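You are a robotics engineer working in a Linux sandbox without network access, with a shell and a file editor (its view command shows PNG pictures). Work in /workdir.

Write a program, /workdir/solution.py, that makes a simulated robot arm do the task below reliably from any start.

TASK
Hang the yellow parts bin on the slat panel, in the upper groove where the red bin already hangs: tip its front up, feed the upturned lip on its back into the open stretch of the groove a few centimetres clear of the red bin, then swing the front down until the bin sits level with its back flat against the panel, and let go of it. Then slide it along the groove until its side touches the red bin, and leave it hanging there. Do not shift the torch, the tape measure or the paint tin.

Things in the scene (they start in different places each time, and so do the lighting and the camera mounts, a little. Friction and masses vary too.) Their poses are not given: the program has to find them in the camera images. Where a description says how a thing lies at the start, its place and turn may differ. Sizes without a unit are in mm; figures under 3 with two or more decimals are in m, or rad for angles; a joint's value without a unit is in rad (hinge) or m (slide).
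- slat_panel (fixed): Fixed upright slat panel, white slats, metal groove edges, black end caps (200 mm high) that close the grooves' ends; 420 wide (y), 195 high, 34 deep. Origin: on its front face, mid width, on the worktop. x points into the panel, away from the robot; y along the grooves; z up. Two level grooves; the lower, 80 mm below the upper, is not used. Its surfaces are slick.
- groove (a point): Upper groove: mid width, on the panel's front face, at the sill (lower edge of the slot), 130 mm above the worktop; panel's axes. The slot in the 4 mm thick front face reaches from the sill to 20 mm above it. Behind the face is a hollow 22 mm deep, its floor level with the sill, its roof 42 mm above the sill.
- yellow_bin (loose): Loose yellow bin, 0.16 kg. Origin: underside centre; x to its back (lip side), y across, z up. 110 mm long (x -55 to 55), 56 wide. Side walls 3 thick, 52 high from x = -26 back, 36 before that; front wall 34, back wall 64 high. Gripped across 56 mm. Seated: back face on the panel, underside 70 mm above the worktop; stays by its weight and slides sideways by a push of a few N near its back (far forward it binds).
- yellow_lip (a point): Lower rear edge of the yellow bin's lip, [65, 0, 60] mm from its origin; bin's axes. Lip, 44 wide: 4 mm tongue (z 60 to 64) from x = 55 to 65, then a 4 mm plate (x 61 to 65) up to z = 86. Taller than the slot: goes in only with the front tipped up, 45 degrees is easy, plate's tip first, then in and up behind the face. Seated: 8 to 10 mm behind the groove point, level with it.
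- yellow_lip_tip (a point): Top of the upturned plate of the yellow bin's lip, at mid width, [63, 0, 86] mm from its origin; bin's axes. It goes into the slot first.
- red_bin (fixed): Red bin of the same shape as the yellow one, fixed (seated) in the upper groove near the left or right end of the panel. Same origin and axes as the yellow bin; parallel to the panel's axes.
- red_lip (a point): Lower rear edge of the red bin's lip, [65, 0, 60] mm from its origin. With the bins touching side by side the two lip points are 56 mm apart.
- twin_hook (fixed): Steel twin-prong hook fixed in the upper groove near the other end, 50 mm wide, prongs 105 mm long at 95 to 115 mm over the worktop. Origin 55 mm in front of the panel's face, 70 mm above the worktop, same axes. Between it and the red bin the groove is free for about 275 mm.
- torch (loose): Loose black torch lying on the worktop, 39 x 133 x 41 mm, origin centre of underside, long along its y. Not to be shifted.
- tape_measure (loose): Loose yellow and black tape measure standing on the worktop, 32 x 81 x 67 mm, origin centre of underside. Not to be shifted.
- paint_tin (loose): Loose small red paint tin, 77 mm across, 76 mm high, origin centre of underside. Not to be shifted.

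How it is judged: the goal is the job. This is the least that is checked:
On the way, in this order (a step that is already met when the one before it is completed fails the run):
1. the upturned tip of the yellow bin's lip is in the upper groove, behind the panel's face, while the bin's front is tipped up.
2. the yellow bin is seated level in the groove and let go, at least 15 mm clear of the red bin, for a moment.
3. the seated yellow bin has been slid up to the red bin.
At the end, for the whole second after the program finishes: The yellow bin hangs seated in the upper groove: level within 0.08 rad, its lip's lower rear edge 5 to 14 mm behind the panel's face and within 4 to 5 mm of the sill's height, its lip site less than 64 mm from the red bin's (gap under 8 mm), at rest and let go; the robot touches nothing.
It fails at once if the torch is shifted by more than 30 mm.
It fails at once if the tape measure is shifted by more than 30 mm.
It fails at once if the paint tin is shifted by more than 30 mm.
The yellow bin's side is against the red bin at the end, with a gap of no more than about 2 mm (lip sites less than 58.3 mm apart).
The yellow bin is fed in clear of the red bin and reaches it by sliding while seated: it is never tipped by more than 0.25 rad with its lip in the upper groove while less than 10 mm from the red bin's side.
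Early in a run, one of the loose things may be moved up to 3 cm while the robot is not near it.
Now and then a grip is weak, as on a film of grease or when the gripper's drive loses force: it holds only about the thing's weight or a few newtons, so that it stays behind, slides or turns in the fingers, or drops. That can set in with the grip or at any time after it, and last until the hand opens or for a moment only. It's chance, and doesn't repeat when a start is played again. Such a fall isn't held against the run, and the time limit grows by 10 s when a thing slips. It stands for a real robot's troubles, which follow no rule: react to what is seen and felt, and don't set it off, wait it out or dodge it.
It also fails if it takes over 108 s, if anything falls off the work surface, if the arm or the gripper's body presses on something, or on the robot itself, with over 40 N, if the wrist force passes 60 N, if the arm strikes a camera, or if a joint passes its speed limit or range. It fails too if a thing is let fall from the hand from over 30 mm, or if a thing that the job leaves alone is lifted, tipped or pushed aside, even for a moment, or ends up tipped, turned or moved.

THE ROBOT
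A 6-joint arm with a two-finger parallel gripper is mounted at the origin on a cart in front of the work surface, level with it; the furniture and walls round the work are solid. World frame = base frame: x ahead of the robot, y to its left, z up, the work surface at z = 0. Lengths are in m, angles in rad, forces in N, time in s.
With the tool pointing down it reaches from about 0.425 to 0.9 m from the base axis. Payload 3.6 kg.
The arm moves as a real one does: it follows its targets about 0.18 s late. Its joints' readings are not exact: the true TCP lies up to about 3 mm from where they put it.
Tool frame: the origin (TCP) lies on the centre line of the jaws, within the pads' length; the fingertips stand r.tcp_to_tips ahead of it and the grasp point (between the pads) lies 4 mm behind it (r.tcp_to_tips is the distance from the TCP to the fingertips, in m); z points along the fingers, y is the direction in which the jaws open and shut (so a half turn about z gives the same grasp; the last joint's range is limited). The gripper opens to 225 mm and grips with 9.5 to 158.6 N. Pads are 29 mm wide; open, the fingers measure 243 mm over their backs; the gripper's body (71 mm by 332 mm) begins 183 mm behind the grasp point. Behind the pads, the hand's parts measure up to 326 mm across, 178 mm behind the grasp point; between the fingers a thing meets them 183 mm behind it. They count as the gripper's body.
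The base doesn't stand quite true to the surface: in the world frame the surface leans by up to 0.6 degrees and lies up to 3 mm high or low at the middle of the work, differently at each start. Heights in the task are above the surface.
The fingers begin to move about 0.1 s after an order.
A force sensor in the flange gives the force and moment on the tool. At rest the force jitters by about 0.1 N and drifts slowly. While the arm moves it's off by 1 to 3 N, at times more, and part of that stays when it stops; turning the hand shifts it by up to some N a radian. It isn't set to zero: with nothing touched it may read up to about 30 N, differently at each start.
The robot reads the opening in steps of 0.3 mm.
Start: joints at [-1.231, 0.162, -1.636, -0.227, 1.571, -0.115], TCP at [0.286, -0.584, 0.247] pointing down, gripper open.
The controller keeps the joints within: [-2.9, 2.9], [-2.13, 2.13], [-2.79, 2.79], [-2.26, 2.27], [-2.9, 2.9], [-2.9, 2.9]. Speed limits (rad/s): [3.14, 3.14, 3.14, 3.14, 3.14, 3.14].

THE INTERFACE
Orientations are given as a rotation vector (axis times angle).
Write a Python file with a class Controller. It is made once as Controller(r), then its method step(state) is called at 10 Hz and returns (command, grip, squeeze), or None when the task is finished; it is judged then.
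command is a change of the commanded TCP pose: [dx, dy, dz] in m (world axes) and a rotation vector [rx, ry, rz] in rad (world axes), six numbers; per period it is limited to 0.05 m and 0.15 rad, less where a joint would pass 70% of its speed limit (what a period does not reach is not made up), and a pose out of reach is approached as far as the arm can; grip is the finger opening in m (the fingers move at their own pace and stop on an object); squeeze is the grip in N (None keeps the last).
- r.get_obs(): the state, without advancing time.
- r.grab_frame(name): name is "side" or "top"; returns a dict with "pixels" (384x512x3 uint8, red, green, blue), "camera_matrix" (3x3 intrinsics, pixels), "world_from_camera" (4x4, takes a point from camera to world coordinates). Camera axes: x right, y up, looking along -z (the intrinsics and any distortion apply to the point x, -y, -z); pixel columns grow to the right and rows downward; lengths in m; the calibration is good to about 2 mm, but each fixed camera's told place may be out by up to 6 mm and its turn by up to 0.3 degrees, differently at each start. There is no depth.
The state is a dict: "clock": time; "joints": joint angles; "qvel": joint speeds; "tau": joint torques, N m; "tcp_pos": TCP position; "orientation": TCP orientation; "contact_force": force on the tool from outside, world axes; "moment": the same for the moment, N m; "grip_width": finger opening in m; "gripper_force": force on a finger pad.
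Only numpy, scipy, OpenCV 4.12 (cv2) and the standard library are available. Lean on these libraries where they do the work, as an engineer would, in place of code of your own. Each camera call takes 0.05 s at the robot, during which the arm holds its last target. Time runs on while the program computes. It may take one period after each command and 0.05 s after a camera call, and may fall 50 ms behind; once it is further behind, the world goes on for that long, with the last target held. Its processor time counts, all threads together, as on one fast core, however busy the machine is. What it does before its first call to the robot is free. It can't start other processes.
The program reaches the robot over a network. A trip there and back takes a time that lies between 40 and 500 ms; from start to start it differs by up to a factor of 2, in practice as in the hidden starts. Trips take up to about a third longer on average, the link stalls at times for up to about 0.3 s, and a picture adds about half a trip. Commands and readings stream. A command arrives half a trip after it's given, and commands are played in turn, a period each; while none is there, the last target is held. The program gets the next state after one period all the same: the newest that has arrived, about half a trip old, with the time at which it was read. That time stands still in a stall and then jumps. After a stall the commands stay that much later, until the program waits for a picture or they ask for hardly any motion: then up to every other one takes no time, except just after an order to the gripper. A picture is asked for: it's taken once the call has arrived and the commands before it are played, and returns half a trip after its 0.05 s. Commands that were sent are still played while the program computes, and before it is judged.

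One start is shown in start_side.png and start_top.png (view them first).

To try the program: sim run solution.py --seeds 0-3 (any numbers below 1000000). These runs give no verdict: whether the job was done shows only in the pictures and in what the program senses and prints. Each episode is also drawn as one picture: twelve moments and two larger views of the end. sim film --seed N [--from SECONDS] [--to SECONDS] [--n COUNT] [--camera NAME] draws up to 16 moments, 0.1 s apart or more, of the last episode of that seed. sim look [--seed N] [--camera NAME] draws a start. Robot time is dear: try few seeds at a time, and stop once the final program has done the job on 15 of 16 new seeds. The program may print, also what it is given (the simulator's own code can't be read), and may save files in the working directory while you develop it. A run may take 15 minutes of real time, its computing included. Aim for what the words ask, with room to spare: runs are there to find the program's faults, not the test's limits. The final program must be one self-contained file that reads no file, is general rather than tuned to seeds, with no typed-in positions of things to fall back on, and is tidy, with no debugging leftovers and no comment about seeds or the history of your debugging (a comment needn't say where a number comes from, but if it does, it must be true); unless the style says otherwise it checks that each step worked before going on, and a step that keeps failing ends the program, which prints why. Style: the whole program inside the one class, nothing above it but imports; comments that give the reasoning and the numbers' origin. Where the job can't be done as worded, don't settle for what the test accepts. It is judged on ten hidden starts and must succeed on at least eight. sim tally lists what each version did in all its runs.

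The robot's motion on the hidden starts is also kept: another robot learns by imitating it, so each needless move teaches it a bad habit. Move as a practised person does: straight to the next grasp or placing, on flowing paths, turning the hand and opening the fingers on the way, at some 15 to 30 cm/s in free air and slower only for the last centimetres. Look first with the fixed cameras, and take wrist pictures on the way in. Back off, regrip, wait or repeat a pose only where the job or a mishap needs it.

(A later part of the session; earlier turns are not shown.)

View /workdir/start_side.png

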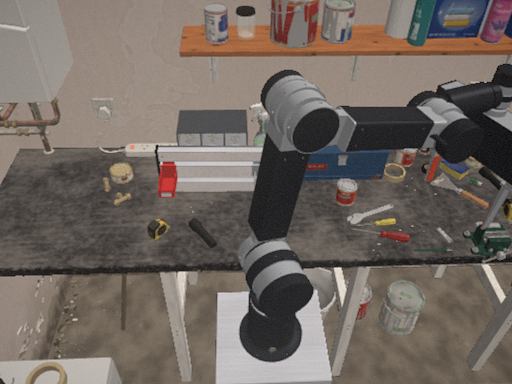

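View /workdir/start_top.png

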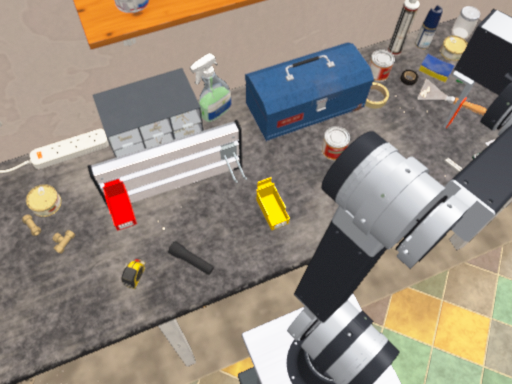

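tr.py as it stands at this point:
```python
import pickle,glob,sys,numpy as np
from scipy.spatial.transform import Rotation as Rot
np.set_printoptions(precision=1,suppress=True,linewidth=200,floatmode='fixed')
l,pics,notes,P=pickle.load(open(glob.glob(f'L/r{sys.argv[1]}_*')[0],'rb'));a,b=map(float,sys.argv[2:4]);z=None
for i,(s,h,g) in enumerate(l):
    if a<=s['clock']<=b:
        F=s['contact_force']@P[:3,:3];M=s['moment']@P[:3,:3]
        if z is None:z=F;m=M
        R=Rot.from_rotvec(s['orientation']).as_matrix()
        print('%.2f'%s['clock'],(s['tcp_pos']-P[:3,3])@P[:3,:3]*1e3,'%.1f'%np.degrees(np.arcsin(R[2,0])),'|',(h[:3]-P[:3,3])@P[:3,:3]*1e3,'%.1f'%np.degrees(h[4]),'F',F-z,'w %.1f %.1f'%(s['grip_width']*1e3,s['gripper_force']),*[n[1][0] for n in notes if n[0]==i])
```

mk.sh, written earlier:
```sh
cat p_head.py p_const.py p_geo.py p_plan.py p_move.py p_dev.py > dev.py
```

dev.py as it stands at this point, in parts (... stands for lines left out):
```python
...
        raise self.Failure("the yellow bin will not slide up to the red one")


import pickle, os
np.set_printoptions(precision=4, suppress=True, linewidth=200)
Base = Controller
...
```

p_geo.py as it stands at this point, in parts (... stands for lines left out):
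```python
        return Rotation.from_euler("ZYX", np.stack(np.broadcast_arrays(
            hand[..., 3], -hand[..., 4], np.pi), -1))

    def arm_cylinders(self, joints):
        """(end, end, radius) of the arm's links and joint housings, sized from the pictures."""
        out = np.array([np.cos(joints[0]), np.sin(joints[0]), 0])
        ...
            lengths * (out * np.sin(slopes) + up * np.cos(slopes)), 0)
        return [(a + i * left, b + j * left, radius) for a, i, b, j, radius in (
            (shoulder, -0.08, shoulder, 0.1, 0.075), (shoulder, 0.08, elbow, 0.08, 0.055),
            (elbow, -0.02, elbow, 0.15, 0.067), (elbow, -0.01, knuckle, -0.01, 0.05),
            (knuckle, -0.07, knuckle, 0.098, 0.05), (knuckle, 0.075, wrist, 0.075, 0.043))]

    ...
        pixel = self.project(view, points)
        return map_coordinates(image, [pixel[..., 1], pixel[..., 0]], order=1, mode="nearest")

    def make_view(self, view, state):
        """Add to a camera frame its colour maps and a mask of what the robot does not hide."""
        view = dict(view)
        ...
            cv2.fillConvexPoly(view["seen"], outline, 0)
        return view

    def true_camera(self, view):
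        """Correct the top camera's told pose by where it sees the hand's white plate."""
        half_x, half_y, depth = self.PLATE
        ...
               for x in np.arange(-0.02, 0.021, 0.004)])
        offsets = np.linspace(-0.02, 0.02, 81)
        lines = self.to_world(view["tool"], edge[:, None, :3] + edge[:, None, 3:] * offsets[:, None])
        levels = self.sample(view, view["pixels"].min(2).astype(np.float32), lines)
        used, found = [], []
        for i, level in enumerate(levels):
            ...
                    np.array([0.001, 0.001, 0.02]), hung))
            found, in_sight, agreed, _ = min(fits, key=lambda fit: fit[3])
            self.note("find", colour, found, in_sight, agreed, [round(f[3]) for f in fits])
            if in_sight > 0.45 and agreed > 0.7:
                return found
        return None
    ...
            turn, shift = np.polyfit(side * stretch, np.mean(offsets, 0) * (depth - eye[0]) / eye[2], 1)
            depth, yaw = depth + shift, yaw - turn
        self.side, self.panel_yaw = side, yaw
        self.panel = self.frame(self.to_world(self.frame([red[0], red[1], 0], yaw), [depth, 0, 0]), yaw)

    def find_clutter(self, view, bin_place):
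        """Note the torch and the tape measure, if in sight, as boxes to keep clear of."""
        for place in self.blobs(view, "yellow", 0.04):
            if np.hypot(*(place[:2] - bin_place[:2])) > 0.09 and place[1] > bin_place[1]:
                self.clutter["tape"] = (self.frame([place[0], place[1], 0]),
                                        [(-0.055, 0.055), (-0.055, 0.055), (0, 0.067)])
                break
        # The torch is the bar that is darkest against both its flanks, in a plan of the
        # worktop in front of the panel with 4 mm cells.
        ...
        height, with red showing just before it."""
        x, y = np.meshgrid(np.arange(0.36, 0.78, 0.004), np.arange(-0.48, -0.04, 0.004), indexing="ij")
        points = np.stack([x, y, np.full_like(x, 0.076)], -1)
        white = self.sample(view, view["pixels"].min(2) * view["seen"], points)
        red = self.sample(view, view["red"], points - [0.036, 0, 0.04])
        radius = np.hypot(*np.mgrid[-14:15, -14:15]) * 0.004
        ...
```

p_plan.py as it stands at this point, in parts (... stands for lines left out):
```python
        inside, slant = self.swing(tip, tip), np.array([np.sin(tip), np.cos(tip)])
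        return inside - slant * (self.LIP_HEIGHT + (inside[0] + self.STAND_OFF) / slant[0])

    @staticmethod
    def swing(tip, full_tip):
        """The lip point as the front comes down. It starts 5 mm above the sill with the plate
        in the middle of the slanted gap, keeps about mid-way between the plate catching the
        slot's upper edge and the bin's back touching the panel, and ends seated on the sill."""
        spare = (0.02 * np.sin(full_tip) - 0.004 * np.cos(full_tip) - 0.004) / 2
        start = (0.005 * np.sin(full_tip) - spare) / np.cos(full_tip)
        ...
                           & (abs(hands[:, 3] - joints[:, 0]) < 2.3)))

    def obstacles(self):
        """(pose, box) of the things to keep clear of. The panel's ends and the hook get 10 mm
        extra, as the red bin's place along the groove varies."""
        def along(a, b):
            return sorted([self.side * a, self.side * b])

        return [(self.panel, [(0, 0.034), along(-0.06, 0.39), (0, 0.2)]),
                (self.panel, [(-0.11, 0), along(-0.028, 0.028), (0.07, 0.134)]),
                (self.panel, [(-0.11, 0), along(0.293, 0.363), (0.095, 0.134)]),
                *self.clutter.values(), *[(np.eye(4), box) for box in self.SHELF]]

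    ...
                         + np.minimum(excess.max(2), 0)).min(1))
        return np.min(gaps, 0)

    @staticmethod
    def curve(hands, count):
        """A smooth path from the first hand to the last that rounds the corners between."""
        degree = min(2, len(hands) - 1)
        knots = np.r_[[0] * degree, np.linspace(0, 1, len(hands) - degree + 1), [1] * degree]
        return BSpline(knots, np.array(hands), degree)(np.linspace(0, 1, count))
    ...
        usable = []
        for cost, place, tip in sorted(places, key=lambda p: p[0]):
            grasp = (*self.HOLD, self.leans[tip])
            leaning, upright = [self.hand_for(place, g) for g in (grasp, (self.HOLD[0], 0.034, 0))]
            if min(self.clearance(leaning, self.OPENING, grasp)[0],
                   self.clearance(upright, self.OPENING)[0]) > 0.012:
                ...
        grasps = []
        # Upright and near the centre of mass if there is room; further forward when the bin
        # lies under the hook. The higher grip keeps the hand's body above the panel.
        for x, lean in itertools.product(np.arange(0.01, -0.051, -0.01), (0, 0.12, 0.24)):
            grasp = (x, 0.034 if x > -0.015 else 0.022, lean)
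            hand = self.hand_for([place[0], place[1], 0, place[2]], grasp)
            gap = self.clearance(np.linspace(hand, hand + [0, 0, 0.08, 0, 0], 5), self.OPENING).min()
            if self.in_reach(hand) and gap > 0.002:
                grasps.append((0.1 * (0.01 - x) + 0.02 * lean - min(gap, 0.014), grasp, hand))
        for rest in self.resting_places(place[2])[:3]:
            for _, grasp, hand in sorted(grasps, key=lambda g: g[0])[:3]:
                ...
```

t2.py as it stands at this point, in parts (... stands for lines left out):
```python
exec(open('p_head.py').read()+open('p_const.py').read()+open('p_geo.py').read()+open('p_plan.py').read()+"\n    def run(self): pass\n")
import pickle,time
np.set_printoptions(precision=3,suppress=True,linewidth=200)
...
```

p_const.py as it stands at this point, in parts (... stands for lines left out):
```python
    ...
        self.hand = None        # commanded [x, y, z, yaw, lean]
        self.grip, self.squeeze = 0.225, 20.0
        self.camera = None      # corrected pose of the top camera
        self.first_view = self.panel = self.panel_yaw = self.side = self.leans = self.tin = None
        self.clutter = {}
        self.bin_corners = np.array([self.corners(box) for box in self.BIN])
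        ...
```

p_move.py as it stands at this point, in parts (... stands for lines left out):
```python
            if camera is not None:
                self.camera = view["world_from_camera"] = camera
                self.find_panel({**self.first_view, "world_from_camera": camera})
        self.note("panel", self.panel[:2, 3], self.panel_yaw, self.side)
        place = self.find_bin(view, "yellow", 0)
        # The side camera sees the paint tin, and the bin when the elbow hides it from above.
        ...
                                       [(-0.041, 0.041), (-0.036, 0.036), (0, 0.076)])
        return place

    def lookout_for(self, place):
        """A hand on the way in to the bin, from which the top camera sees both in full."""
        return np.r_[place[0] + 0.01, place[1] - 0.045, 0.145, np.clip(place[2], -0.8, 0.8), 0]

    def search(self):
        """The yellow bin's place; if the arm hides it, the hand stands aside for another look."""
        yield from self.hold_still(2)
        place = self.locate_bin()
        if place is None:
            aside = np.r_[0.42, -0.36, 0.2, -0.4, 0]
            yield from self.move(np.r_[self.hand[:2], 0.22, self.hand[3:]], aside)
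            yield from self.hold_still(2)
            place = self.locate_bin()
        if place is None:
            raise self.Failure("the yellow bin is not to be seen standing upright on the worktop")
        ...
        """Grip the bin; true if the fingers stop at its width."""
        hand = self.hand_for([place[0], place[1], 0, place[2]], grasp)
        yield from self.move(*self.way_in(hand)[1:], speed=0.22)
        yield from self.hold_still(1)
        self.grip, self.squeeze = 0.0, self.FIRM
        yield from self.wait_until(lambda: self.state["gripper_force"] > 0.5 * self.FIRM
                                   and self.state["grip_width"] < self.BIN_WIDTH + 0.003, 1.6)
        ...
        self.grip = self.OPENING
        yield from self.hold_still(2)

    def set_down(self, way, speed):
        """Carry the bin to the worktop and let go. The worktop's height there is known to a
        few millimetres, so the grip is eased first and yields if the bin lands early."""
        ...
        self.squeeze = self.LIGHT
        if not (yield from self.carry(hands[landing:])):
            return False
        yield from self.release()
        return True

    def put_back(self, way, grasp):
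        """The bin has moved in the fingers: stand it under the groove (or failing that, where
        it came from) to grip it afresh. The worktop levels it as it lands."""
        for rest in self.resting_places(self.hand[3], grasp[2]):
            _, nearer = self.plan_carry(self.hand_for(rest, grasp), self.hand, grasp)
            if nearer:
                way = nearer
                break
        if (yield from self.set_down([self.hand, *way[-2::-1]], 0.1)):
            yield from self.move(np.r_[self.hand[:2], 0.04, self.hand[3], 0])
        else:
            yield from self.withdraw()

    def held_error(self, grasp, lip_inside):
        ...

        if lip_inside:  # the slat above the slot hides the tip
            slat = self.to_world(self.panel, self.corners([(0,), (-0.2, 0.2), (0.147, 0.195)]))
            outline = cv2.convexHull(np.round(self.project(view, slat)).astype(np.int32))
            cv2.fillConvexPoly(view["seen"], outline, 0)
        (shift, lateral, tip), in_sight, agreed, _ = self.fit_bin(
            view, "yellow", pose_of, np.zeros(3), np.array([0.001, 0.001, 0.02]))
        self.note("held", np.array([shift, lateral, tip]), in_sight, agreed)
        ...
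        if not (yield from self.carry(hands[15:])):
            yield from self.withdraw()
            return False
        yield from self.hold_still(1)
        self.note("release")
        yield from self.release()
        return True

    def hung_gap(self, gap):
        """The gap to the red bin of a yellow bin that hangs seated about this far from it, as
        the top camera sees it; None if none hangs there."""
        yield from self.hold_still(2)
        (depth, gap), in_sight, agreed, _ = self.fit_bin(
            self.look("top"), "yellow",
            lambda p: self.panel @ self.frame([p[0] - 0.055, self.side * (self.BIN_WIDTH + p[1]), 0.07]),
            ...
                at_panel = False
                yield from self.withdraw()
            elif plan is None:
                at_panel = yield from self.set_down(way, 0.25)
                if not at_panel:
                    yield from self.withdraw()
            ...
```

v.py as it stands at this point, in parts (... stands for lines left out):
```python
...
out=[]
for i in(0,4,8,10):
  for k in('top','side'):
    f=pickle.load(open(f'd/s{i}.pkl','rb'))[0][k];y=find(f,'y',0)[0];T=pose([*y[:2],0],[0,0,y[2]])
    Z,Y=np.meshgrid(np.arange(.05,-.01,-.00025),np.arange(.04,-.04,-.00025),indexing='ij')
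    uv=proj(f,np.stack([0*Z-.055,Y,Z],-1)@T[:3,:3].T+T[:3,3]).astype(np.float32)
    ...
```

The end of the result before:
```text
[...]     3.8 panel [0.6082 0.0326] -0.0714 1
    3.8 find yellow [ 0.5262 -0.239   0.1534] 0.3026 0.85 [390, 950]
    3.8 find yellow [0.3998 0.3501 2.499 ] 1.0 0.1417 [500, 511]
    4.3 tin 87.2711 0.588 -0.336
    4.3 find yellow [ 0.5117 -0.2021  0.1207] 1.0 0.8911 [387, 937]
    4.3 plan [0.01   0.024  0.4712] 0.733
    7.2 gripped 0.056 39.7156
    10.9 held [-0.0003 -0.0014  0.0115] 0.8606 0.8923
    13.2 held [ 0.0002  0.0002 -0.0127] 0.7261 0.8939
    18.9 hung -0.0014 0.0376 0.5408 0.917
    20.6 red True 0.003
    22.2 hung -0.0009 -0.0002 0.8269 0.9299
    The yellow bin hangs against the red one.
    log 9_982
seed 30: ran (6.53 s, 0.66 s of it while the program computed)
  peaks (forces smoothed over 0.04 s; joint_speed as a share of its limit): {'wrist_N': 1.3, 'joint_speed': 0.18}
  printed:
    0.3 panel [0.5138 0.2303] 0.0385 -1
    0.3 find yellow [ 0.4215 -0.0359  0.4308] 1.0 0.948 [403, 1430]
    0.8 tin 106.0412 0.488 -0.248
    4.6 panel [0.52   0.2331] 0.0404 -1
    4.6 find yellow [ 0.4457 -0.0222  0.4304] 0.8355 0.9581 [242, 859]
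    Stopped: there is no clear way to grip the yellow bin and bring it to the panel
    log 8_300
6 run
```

```bash
cd /workdir; cat > hv2.py <<'E'
import pickle,glob,sys,numpy as np,cv2
exec(open('dev.py').read().split('import pickle, os')[0])
c=Controller(None);row=[]
for a in sys.argv[1:]:
    r,i=a.split(':');l,pics,notes,P=pickle.load(open(glob.glob(f'L/r{r}_*')[0],'rb'));f,st,n=[p for p in pics if p[2]=='top'][int(i)]
    v=c.make_view(f,st);im=cv2.resize(f['pixels'][:,:,::-1],None,fx=3,fy=3,interpolation=cv2.INTER_CUBIC)
    cv2.drawContours(im,cv2.findContours(cv2.resize(v['seen'].astype(np.uint8),None,fx=3,fy=3,interpolation=0),cv2.RETR_LIST,1)[0],-1,(0,255,0))
    u=(3*c.project(f,st['tcp_pos']*[1,1,0]+[0,0,.05])).astype(int);im=cv2.copyMakeBorder(im,250,250,250,250,0);row.append(im[u[1]:u[1]+500,u[0]:u[0]+500])
while len(row)%3:row.append(row[0]*0)
cv2.imwrite('z.png',np.vstack([np.hstack(row[i:i+3]) for i in range(0,len(row),3)]))
E
python3 hv2.py 10:2 6:1 9:1 5:1 5:2 8:1 10:3 10:5 7:1; python3 tr.py 5 7 13 | cut -c1-110; python3 tr.py 10 28 31.5
```

View /workdir/z.png

```text
7.08 [-110.8 -524.5   71.3] 0.4 | [-112.2 -523.4   34.0] 0.0 F [0.0 0.0 0.0] w 75.9 0.0
7.18 [-111.0 -524.3   57.3] 0.4 | [-112.2 -523.4   34.0] 0.0 F [0.5 1.2 1.0] w 75.9 0.0
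7.25 [-111.1 -524.2   50.2] 0.3 | [-112.2 -523.4   34.0] 0.0 F [0.0 0.7 0.3] w 75.9 0.0
7.25 [-111.1 -524.2   50.2] 0.3 | [-112.2 -523.4   34.0] 0.0 F [0.0 0.7 0.3] w 75.9 0.0
7.47 [-111.5 -524.0   38.0] 0.2 | [-112.2 -523.4   34.0] 0.0 F [-0.1  1.2  1.0] w 71.5 0.0
7.58 [-111.6 -524.0   36.2] 0.2 | [-112.2 -523.4   34.0] 0.0 F [-0.5  0.8  2.1] w 58.2 0.3
7.68 [-111.1 -524.2   36.1] 0.2 | [-112.2 -523.4   37.6] 0.0 F [-3.3  2.6 12.5] w 56.0 39.9 gripped
7.78 [-111.0 -524.3   36.1] 0.3 | [-112.2 -523.3   43.0] 0.0 F [-3.1  2.9 12.8] w 56.0 39.9
7.88 [-111.0 -524.3   36.1] 0.3 | [-112.2 -522.6   53.9] 0.0 F [-3.3  2.9 12.8] w 56.0 39.9
7.97 [-111.0 -524.3   36.1] 0.3 | [-112.1 -520.6   69.1] 0.0 F [-3.6  2.7 13.3] w 56.0 39.9
8.08 [-111.0 -524.3   36.1] 0.3 | [-112.0 -516.2   88.3] 0.0 F [-3.5  3.2 13.1] w 56.0 39.9
8.18 [-111.0 -524.3   36.1] 0.3 | [-111.8 -507.6  110.3] 0.0 F [-3.5  3.1 13.3] w 56.0 39.9
8.28 [-111.3 -524.1   36.1] 0.2 | [-111.5 -495.3  130.2] 0.0 F [1.7 0.0 8.5] w 56.0 39.9
8.36 [-114.2 -522.3   36.3] -0.2 | [-111.1 -479.5  147.5] 0.0 F [-0.4  0.6 -0.9] w 56.0 39.9
8.46 [-116.3 -520.5   42.2] -0.5 | [-110.6 -460.0  162.1] 0.0 F [-0.8  1.2 -3.6] w 56.0 39.9
8.57 [-115.3 -519.5   55.8] -0.4 | [-110.0 -438.1  173.5] 0.0 F [-0.2 -0.5 -2.1] w 56.0 39.9
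8.68 [-114.8 -516.1   73.5] -0.4 | [-109.4 -414.9  181.9] 0.0 F [ 0.5  3.0 -1.6] w 56.0 39.9
8.78 [-114.0 -509.2   94.8] -0.4 | [-108.8 -390.8  187.6] 0.0 F [-0.4 -0.1 -1.1] w 56.0 39.9
8.88 [-113.4 -500.0  113.1] -0.3 | [-108.2 -366.4  191.3] 0.0 F [ 1.0 -0.8  1.5] w 56.0 39.9
8.93 [-113.0 -492.6  124.0] -0.3 | [-107.5 -341.8  193.4] 0.0 F [ 1.6 -1.0 -0.7] w 56.0 39.9
9.07 [-112.1 -469.4  147.5] -0.3 | [-106.9 -317.1  194.0] 0.0 F [-0.2 -1.0 -0.5] w 56.0 39.9
9.17 [-111.5 -451.1  159.8] -0.3 | [-106.2 -292.4  193.8] 0.0 F [0.2 1.8 0.6] w 56.0 39.9
9.28 [-110.8 -425.5  171.6] -0.3 | [-105.4 -267.7  193.2] 0.0 F [-0.5 -0.1  0.9] w 56.0 39.9
9.33 [-110.5 -413.9  175.6] -0.3 | [-104.5 -243.0  192.0] 0.0 F [0.9 0.0 0.4] w 56.0 39.9
9.48 [-109.7 -378.2  183.8] -0.3 | [-103.4 -218.4  190.2] 0.0 F [2.0 0.9 0.9] w 56.0 39.9
9.57 [-109.2 -355.9  186.6] -0.3 | [-102.0 -193.9  187.4] 0.0 F [-0.3 -0.1  1.1] w 56.0 39.9
9.68 [-108.5 -331.4  188.3] -0.3 | [-100.4 -169.6  183.3] 0.0 F [ 0.5  1.5 -1.0] w 56.0 39.9
9.76 [-107.9 -311.0  189.0] -0.3 | [ -98.3 -147.1  177.4] 0.0 F [-1.0 -0.8  0.9] w 56.0 39.9
9.88 [-107.7 -282.3  188.9] -0.3 | [ -96.0 -129.6  170.1] 0.0 F [-0.6  0.5 -0.2] w 56.0 39.9
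9.98 [-107.5 -255.6  189.9] -0.2 | [ -93.6 -117.8  161.6] 0.0 F [ 1.8 -0.1  1.7] w 56.0 39.9
10.07 [-108.0 -233.2  188.2] -0.4 | [ -91.2 -111.6  152.6] 0.0 F [ 1.1 -0.2 -0.5] w 56.0 39.9
10.18 [-106.8 -208.9  186.1] -0.4 | [ -88.7 -109.9  142.6] 0.0 F [1.6 1.4 1.0] w 56.0 39.9
10.28 [-105.3 -184.9  182.8] -0.3 | [ -85.6 -109.9  129.0] 0.0 F [1.3 0.3 0.3] w 56.0 39.9
10.38 [-103.3 -160.4  177.4] -0.3 | [ -82.3 -109.9  111.0] 0.0 F [ 0.4  1.1 -1.4] w 56.0 39.9
10.48 [-101.4 -141.4  171.0] -0.3 | [ -79.4 -109.9   88.9] 0.0 F [-0.1  2.4  0.3] w 56.0 39.9
10.56 [ -99.3 -130.1  165.6] -0.3 | [ -77.7 -109.9   69.2] 0.0 F [-1.1  2.3 -1.0] w 56.0 39.9
10.68 [ -92.7 -117.2  157.9] 0.0 | [ -76.9 -109.9   53.8] 0.0 F [-0.6  3.1 -1.2] w 56.0 39.9
10.74 [ -88.6 -113.5  154.7] 0.3 | [ -76.6 -109.9   42.8] 0.0 F [0.7 2.0 2.4] w 56.0 39.9
10.84 [ -84.5 -110.5  144.6] 0.4 | [ -76.6 -109.9   36.2] 0.0 F [-1.1  1.4  1.6] w 56.0 39.9
10.97 [ -80.1 -109.2  124.3] 0.4 | [ -76.6 -109.9   34.0] 0.0 F [-1.2  1.1  0.6] w 56.0 39.9
11.04 [ -78.0 -108.8  111.7] 0.4 | [ -76.6 -109.9   34.0] 0.0 F [-0.1  1.7 -0.7] w 56.0 39.9
11.18 [ -75.6 -108.3   83.3] 0.3 | [ -76.6 -109.9   34.0] 0.0 F [-5.0  1.7 -0.5] w 56.0 9.5
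11.28 [ -74.7 -108.1   66.3] 0.2 | [ -76.6 -109.9   34.0] 0.0 F [-3.8  0.4  0.3] w 56.0 9.5
11.38 [ -74.3 -108.1   54.1] 0.2 | [ -76.6 -109.9   34.0] 0.0 F [-4.7  1.0  0.1] w 56.0 9.5
11.47 [ -74.2 -108.0   44.9] 0.2 | [ -76.6 -109.9   34.0] 0.0 F [-3.4  0.4 -1.0] w 56.0 9.5
11.55 [ -74.4 -108.1   40.5] 0.2 | [ -76.6 -109.9   34.0] 0.0 F [-1.0  0.6 -1.8] w 56.0 9.5
11.67 [ -73.9 -108.0   38.4] 0.3 | [ -76.6 -109.9   34.0] 0.0 F [-7.9 -2.2 18.4] w 56.0 9.5 find panel find to
28.04 [ -80.6 -188.5   29.5] 23.8 | [ -86.2 -189.5   24.0] 26.0 F [0.0 0.0 0.0] w 75.9 0.0
28.13 [ -81.2 -188.4   29.0] 24.9 | [ -86.2 -189.5   24.0] 26.0 F [-0.5  0.8  0.4] w 75.9 0.0
28.25 [ -81.6 -188.3   28.6] 25.7 | [ -86.2 -189.5   24.0] 26.0 F [-0.2  0.3  0.1] w 75.9 0.0
28.35 [ -82.4 -188.7   28.0] 26.1 | [ -86.2 -189.5   24.0] 26.0 F [1.0 0.2 0.5] w 75.9 0.0
28.44 [ -83.5 -189.1   27.0] 26.1 | [ -86.2 -189.5   24.0] 26.0 F [0.2 0.8 0.4] w 73.7 0.0
28.55 [ -84.7 -189.4   25.9] 26.1 | [ -86.2 -189.5   24.0] 26.0 F [-0.1  0.7  0.0] w 61.5 0.0
28.65 [ -85.0 -189.5   25.6] 26.1 | [ -86.2 -189.5   24.6] 25.6 F [1.4 0.6 2.9] w 56.0 39.9 gripped
28.74 [ -85.0 -189.5   25.6] 26.2 | [ -86.2 -189.5   25.4] 25.1 F [2.0 0.6 5.3] w 56.0 39.9
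28.84 [ -85.5 -189.7   25.2] 26.1 | [ -86.2 -189.4   27.0] 24.0 F [0.9 0.5 0.8] w 56.0 5.9
28.95 [ -85.8 -189.7   24.8] 26.1 | [ -86.2 -189.3   29.3] 22.5 F [0.2 0.8 0.1] w 56.0 3.7
29.02 [ -85.8 -189.8   24.8] 26.1 | [ -86.3 -189.0   32.2] 20.5 F [0.3 0.6 0.4] w 56.0 3.7
29.15 [ -88.1 -190.2   23.1] 25.6 | [ -86.3 -188.4   35.9] 18.2 F [ 0.2  0.9 -1.1] w 56.0 3.7
29.25 [ -90.4 -190.7   22.6] 24.8 | [ -86.4 -187.5   39.8] 15.7 F [-0.9 -0.1 -0.7] w 56.0 3.7
29.35 [ -90.9 -190.8   23.7] 23.8 | [ -86.5 -186.3   44.0] 13.1 F [-0.3  1.0 -1.0] w 56.0 3.7
29.43 [ -90.9 -190.7   25.2] 22.7 | [ -86.7 -184.6   48.6] 10.3 F [ 0.0  0.2 -0.1] w 56.0 3.7
29.53 [ -90.9 -190.4   27.3] 20.9 | [ -87.0 -182.2   53.4] 7.5 F [-0.4  0.2 -0.0] w 56.0 3.7
29.65 [ -91.0 -189.6   30.4] 18.4 | [ -87.3 -179.1   58.8] 4.4 F [-0.7  0.5 -2.4] w 56.0 40.0
29.75 [ -91.0 -188.7   33.7] 15.9 | [ -87.7 -174.7   64.7] 1.3 F [-0.1 -0.4 -1.4] w 56.0 40.0
29.85 [ -91.1 -187.4   37.3] 13.4 | [ -88.4 -168.7   71.3] -2.1 F [-1.1 -0.3 -1.9] w 56.0 40.0
29.91 [ -91.2 -186.5   39.6] 11.8 | [ -89.3 -160.3   78.7] -5.5 F [-1.1  0.7 -1.1] w 56.0 40.0
30.05 [ -91.5 -183.4   45.8] 7.8 | [ -90.5 -148.4   86.9] -8.9 F [-1.0  0.2 -1.6] w 56.0 40.0
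30.13 [ -91.7 -180.8   49.9] 5.3 | [ -92.0 -133.8   95.3] -11.8 F [-1.5 -0.7 -1.6] w 56.0 40.0
30.24 [ -92.1 -176.4   55.9] 1.9 | [ -93.4 -120.4  102.8] -14.4 F [-1.9  0.2 -0.1] w 56.0 40.0
30.34 [ -92.7 -170.7   62.1] -1.3 | [ -94.5 -109.9  108.7] -16.4 F [-1.4 -0.5 -0.1] w 56.0 40.0
30.45 [ -92.4 -161.9   72.7] -4.7 | [ -95.3 -102.5  112.9] -17.8 F [-3.1 -0.7  0.9] w 56.0 40.0
30.55 [ -91.8 -152.5   82.2] -7.8 | [-95.7 -98.0 115.4] -18.7 F [-1.4 -3.0  0.9] w 56.0 40.0
30.65 [ -92.9 -140.1   90.7] -10.8 | [-95.9 -96.6 116.2] -19.0 F [-1.9 -0.4 -0.6] w 56.0 40.0
30.74 [ -94.1 -128.7   97.9] -13.2 | [-95.9 -96.6 116.2] -19.0 F [-1.2 -0.1 -0.5] w 56.0 40.0
30.84 [ -95.4 -117.8  104.5] -15.4 | [-95.9 -96.6 116.2] -19.0 F [-0.8  0.1 -0.2] w 56.0 40.0
30.84 [ -95.4 -117.8  104.5] -15.4 | [-95.7 -97.6 115.7] -18.6 F [-0.8  0.1 -0.2] w 56.0 40.0 held SLIP
```

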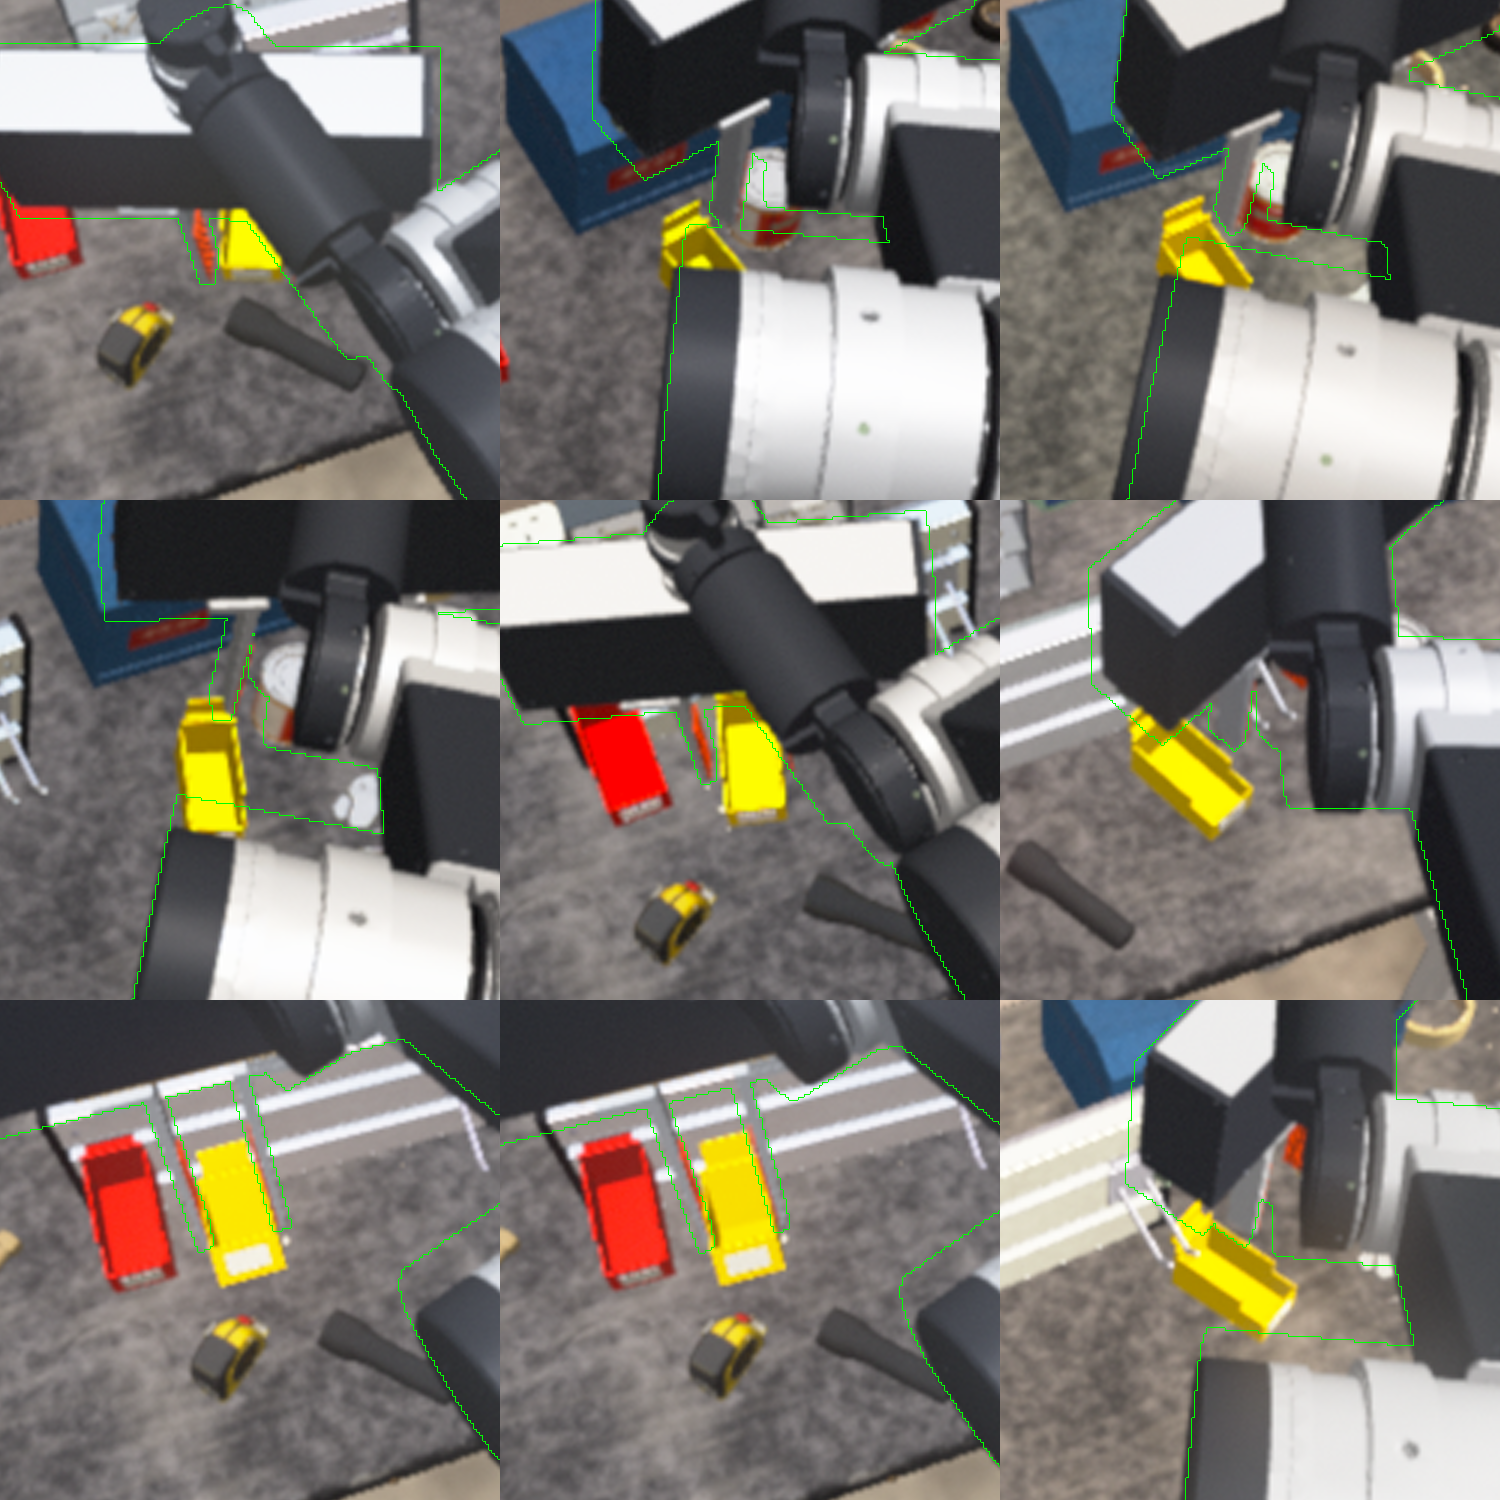

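```bash
cd /workdir; python3 - <<'E'
s=open('p_geo.py').read()
a=s.index("    def make_view");b=s.index("    def true_camera")
s=s[:a]+'''    def unhidden(self, view, joints, tool, opening):
        """A mask of the pixels that the robot, in this posture, does not hide."""
        pad = opening / 2 + np.array([0, 0.012])
        solids = [self.to_world(tool, self.corners(box)) for box in (
            [(-0.036, 0.036), (-0.168, 0.168), (-self.PLATE[2], -0.18)],
            [(-0.0145, 0.0145), pad, (-0.18, 0.008)], [(-0.0145, 0.0145), -pad, (-0.18, 0.008)])]
        angle = np.linspace(0, 2 * np.pi, 16, endpoint=False)[:, None]
        for a, b, radius in self.arm_cylinders(joints):
            _, u, v = np.linalg.svd((b - a)[None])[2]
            ring = radius * (u * np.cos(angle) + v * np.sin(angle))
            solids.append(np.r_[a + ring, b + ring])
        mask = np.ones(view["pixels"].shape[:2], np.float32)
        for solid in solids:
            self.cover(view, mask, solid)
        return mask

    def cover(self, view, mask, solid):
        outline = cv2.convexHull(np.round(self.project(view, solid)).astype(np.int32))
        cv2.fillConvexPoly(mask, outline, 0)

    def make_view(self, view, state):
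        """Add to a camera frame its colour maps, the tool's pose and the robot's mask."""
        red, green, blue = cv2.split(view["pixels"].astype(np.float32))
        tool = self.tool_pose(state["tcp_pos"], Rotation.from_rotvec(state["orientation"]))
        return {**view, "tool": tool, "grey": (red + green + blue) / 3,
                "yellow": np.minimum(red, green) - blue, "red": red - np.maximum(green, blue),
                "white": view["pixels"].min(2).astype(np.float32),
                "seen": self.unhidden(view, state["joints"], tool, state["grip_width"])}

'''+s[b:]
s=s.replace('''    def arm_cylinders''','''    @staticmethod
    def tool_pose(position, rotation):
        return np.r_[np.c_[rotation.as_matrix(), position], [[0, 0, 0, 1]]]

    def arm_cylinders''')
s=s.replace('view["pixels"].min(2).astype(np.float32), lines','view["white"], lines').replace('view["pixels"].min(2) * view["seen"]','view["white"] * view["seen"]')
s=s.replace("elbow, 0.15, 0.067)","elbow, 0.15, 0.06)").replace("in_sight > 0.45","in_sight > 0.4")
s=s.replace('''yaw), [depth, 0, 0]), yaw)
''','''yaw), [depth, 0, 0]), yaw)
        # The hook's two prongs, 28 mm apart in the pictures, are the bright lines about 275 mm
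        # of free groove beyond the red bin.
        along = np.arange(0.295, 0.365, 0.001)
        out, sideways = np.meshgrid(np.linspace(-0.1, -0.06, 12), side * along)
        prongs = [self.sample(view, view["white"], self.to_world(self.panel, np.stack(
            [out, sideways + k, np.full_like(out, 0.1)], -1))).mean(1) for k in (-0.014, 0.014, 0)]
        self.hook = along[np.argmax(prongs[0] + prongs[1] - 2 * prongs[2])]
''')
open('p_geo.py','w').write(s)
s=open('p_const.py').read()
s=s.replace("self.leans = self.tin = None","self.hook = None\n        self.leans = self.tin = None")
open('p_const.py','w').write(s)
s=open('p_plan.py').read()
s=s.replace("along(0.293, 0.363), (0.095, 0.134)","along(self.hook - 0.02, self.hook + 0.02), (0.095, 0.134)").replace('''The panel's ends and the hook get 10 mm
        extra, as the red bin's place along the groove varies."""''','''The panel's ends get 15 mm extra, as
        the red bin's place along the groove varies."""''')
s=s.replace("np.arange(0.01, -0.051, -0.01)","np.arange(0.03, -0.051, -0.01)").replace("0.1 * (0.01 - x)","0.1 * abs(x - self.HOLD[0])")
open('p_plan.py','w').write(s)
s=open('p_move.py').read()
a=s.index("    def lookout_for");b=s.index("    def search(")
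s=s[:a]+'''    def lookout_for(self, place):
        """A hand just short of the bin on the way in, that hides least of it from the top camera."""
        points = self.to_world(self.frame([place[0], place[1], 0], place[2]), self.bin_points)
        options = []
        for x, y, z in itertools.product((0.01, -0.02, -0.05), (-0.02, -0.05), (0.145, 0.18)):
            hand = np.r_[place[0] + x, place[1] + y, z, np.clip(place[2], -0.8, 0.8), 0]
            mask = self.unhidden(self.first_view, self.arm_angles(hand[None])[0],
                                 self.tool_pose(hand[:3], self.tool_rotation(hand)), self.OPENING)
            in_sight = self.sample(self.first_view, cv2.erode(mask, np.ones((7, 7))), points).mean()
            options.append((in_sight + self.in_reach(hand) - 2 * np.hypot(x - 0.01, y) - z, hand))
        return max(options, key=lambda option: option[0])[1]

'''+s[b:]
s=s.replace('''            outline = cv2.convexHull(np.round(self.project(view, slat)).astype(np.int32))
            cv2.fillConvexPoly(view["seen"], outline, 0)
''','''            self.cover(view, view["seen"], slat)
''')
s=s.replace('''        yield from self.hold_still(1)
        self.grip, self.squeeze = 0.0''','''        yield from self.hold_still(2)
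        self.grip, self.squeeze = 0.0''')
s=s.replace("def set_down(self, way, speed):","def set_down(self, way, grasp, speed):").replace('''        yield from self.release()
        return True

    def put_back''','''        yield from self.release()
        # Upright over the bin's middle, the hand leaves it in the top camera's sight.
        place = np.r_[self.bin_in(self.hand, grasp)[:3, 3], self.hand[3]]
        upright = self.hand_for(place, self.UPRIGHT_GRASP)
        if not np.allclose(upright, self.hand, atol=0.002):
            yield from self.move(upright, speed=0.2)
        return True

    def put_back''').replace("self.set_down(way, 0.25)","self.set_down(way, grasp, 0.25)").replace('''        if (yield from self.set_down([self.hand, *way[-2::-1]], 0.1)):
            yield from self.move(np.r_[self.hand[:2], 0.04, self.hand[3], 0])
        else:
''','''        if not (yield from self.set_down([self.hand, *way[-2::-1]], grasp, 0.12)):
''')
s=s.replace("self.panel_yaw, self.side)","self.panel_yaw, self.side, self.hook)")
open('p_move.py','w').write(s)
s=open('p_const.py').read()
s=s.replace("    OPENING =","    # (x, z, lean) for merely moving it: higher, so that the hand's body clears the panel's top.\n    UPRIGHT_GRASP = (0.010, 0.034, 0.0)\n    OPENING =",1)
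open('p_const.py','w').write(s)
s=open('p_plan.py').read()
s=s.replace("(grasp, (self.HOLD[0], 0.034, 0))","(grasp, self.UPRIGHT_GRASP)").replace("0.034 if x > -0.015","self.UPRIGHT_GRASP[1] if x > -0.015")
open('p_plan.py','w').write(s)
E
sh mk.sh; cat > t5.py <<'E'
exec(open('dev.py').read().split('import pickle, os')[0])
import pickle,time,glob
np.set_printoptions(precision=3,suppress=True,linewidth=200)
class R:
    def grab_frame(s,n): return F[n]
    def get_obs(s): return st
out=[]
for i in range(36):
    F,st=pickle.load(open(f'd/s{i}.pkl','rb'));c=Controller(R());c.note=lambda *a:None
    y=c.locate_bin();t=time.time();h=c.lookout_for(y);t=time.time()-t
    m=c.unhidden(c.first_view,c.arm_angles(h[None])[0],c.tool_pose(h[:3],c.tool_rotation(h)),.076)
    print(i,round(c.hook,3),h[:3]-[*y[:2],0],c.sample(c.first_view,m,c.to_world(c.frame([*y[:2],0],y[2]),c.bin_points)).mean().round(2),round(t,3))
    im=cv2.resize(F['top']['pixels'][:,:,::-1],None,fx=4,fy=4,interpolation=cv2.INTER_CUBIC);u=(c.project(F['top'],c.to_world(c.panel,c.corners([(-.11,0),(c.side*(c.hook-.02),c.side*(c.hook+.02)),(.1,)])))*4+1.5).astype(np.int32)
    cv2.polylines(im,[cv2.convexHull(u)],True,(0,255,0));u=u.mean(0).astype(int);out.append(im[u[1]-90:u[1]+90,u[0]-80:u[0]+80])
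cv2.imwrite('z.png',np.vstack([np.hstack(out[i*9:9+i*9]) for i in range(4)]))
l,pics,notes,P=pickle.load(open(glob.glob('L/r5_*')[0],'rb'));c=Controller(R());c.note=lambda *a:None;F={'side':pics[1][0]}
F['top'],st=pics[0][:2];c.locate_bin();F['top'],st=pics[-1][:2];c.hand=l[-1][1];y=c.locate_bin();c.leans=c.hanging_leans();print(c.hand,y,c.leans,c.clutter)
O=c.obstacles();g=(.01,.024,list(c.leans.values())[0]);h=c.hand_for([*y[:2],0,y[2]],g);print(c.in_reach(h),c.way_in(h))
for o in O:c.obstacles=lambda:[o];print(c.clearance(c.curve(c.way_in(h),12),.076),c.clearance(h,.056,g))
E
python3 t5.py
```

View /workdir/z.png

```text
0 0.328 [ 0.01 -0.05  0.18] 1.0 0.011
1 0.328 [ 0.01 -0.02  0.18] 0.96 0.012
2 0.324 [ 0.01 -0.05  0.18] 1.0 0.011
3 0.32 [ 0.01 -0.05  0.18] 1.0 0.011
4 0.33 [ 0.01 -0.02  0.18] 1.0 0.012
5 0.329 [ 0.01 -0.05  0.18] 1.0 0.011
6 0.333 [ 0.01 -0.02  0.18] 0.99 0.011
7 0.332 [-0.05 -0.05  0.18] 0.98 0.011
8 0.325 [ 0.01  -0.05   0.145] 0.92 0.011
9 0.331 [ 0.01 -0.02  0.18] 0.99 0.012
10 0.317 [ 0.01 -0.05  0.18] 0.88 0.013
11 0.327 [ 0.01 -0.05  0.18] 1.0 0.011
12 0.326 [ 0.01 -0.05  0.18] 1.0 0.011
13 0.32 [-0.02 -0.05  0.18] 1.0 0.012
14 0.328 [ 0.01 -0.05  0.18] 0.98 0.013
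15 0.318 [-0.02 -0.05  0.18] 1.0 0.012
16 0.33 [ 0.01 -0.05  0.18] 1.0 0.012
17 0.319 [-0.02 -0.05  0.18] 0.99 0.013
18 0.33 [ 0.01 -0.05  0.18] 0.96 0.013
19 0.324 [ 0.01 -0.05  0.18] 1.0 0.011
20 0.331 [ 0.01 -0.02  0.18] 0.98 0.013
21 0.324 [ 0.01 -0.05  0.18] 1.0 0.011
22 0.332 [ 0.01 -0.02  0.18] 0.97 0.011
23 0.332 [ 0.01 -0.05  0.18] 1.0 0.012
24 0.323 [ 0.01 -0.02  0.18] 0.99 0.012
25 0.324 [ 0.01 -0.02  0.18] 0.98 0.014
26 0.328 [ 0.01 -0.02  0.18] 0.94 0.012
27 0.326 [ 0.01 -0.05  0.18] 1.0 0.011
28 0.323 [-0.02 -0.02  0.18] 0.94 0.011
29 0.322 [-0.02 -0.02  0.18] 0.96 0.013
30 0.327 [ 0.01 -0.05  0.18] 0.98 0.011
31 0.324 [ 0.01 -0.02  0.18] 1.0 0.012
32 0.333 [ 0.01 -0.02  0.18] 0.99 0.012
33 0.324 [ 0.01 -0.05  0.18] 1.0 0.012
34 0.325 [ 0.01 -0.05  0.18] 1.0 0.011
35 0.317 [-0.02 -0.02  0.18] 1.0 0.012
[ 0.53   0.214  0.034 -0.241  0.   ] [ 0.536  0.213 -0.219] {np.float64(0.7853981633974483): np.float64(0.5061454830783556), np.float64(0.7330382858376184): np.float64(0.4537856055185257), np.float64(0.6806784082777885): np.float64(0.4014257279586958), np.float64(0.6283185307179586): np.float64(0.3490658503988659), np.float64(0.5759586531581288): np.float64(0.29670597283903605)} {'tape': (array([[ 1.   , -0.   ,  0.   ,  0.409],
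       [ 0.   ,  1.   ,  0.   ,  0.313],
       [-0.   ,  0.   ,  1.   ,  0.   ],
       [ 0.   ,  0.   ,  0.   ,  1.   ]]), [(-0.055, 0.055), (-0.055, 0.055), (0, 0.067)]), 'torch': (array([[ 0.707, -0.707,  0.   ,  0.356],
       [ 0.707,  0.707,  0.   ,  0.17 ],
       [-0.   ,  0.   ,  1.   ,  0.   ],
       [ 0.   ,  0.   ,  0.   ,  1.   ]]), [(-0.072, 0.072), (-0.025, 0.025), (0, 0.041)]), 'tin': (array([[-0.066, -0.998, -0.   ,  0.572],
       [ 0.998, -0.066,  0.   , -0.326],
       [-0.   ,  0.   ,  1.   ,  0.   ],
       [ 0.   ,  0.   ,  0.   ,  1.   ]]), [(-0.041, 0.041), (-0.036, 0.036), (0, 0.076)])}
False [array([ 0.53 ,  0.214,  0.034, -0.241,  0.   ]), array([ 0.546,  0.21 ,  0.024, -0.219,  0.506])]
[0.016 0.017 0.018 0.022 0.027 0.032 0.038 0.037 0.036 0.034 0.033 0.032] [0.003]
[0.03  0.029 0.028 0.027 0.026 0.025 0.024 0.023 0.022 0.02  0.02  0.02 ] [0.03]
[0.088 0.089 0.09  0.091 0.091 0.092 0.093 0.094 0.095 0.096 0.098 0.099] [0.099]
[0.064 0.064 0.064 0.063 0.062 0.061 0.06  0.057 0.055 0.053 0.05  0.048] [0.025]
[0.087 0.088 0.089 0.09  0.089 0.089 0.089 0.088 0.087 0.086 0.083 0.081] [0.052]
[0.36  0.362 0.364 0.366 0.368 0.369 0.371 0.373 0.374 0.376 0.377 0.378] [0.378]
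[0.148 0.166 0.185 0.203 0.222 0.241 0.26  0.278 0.291 0.305 0.318 0.333] [0.333]
[0.174 0.193 0.211 0.23  0.249 0.268 0.285 0.298 0.312 0.326 0.34  0.354] [0.354]
```

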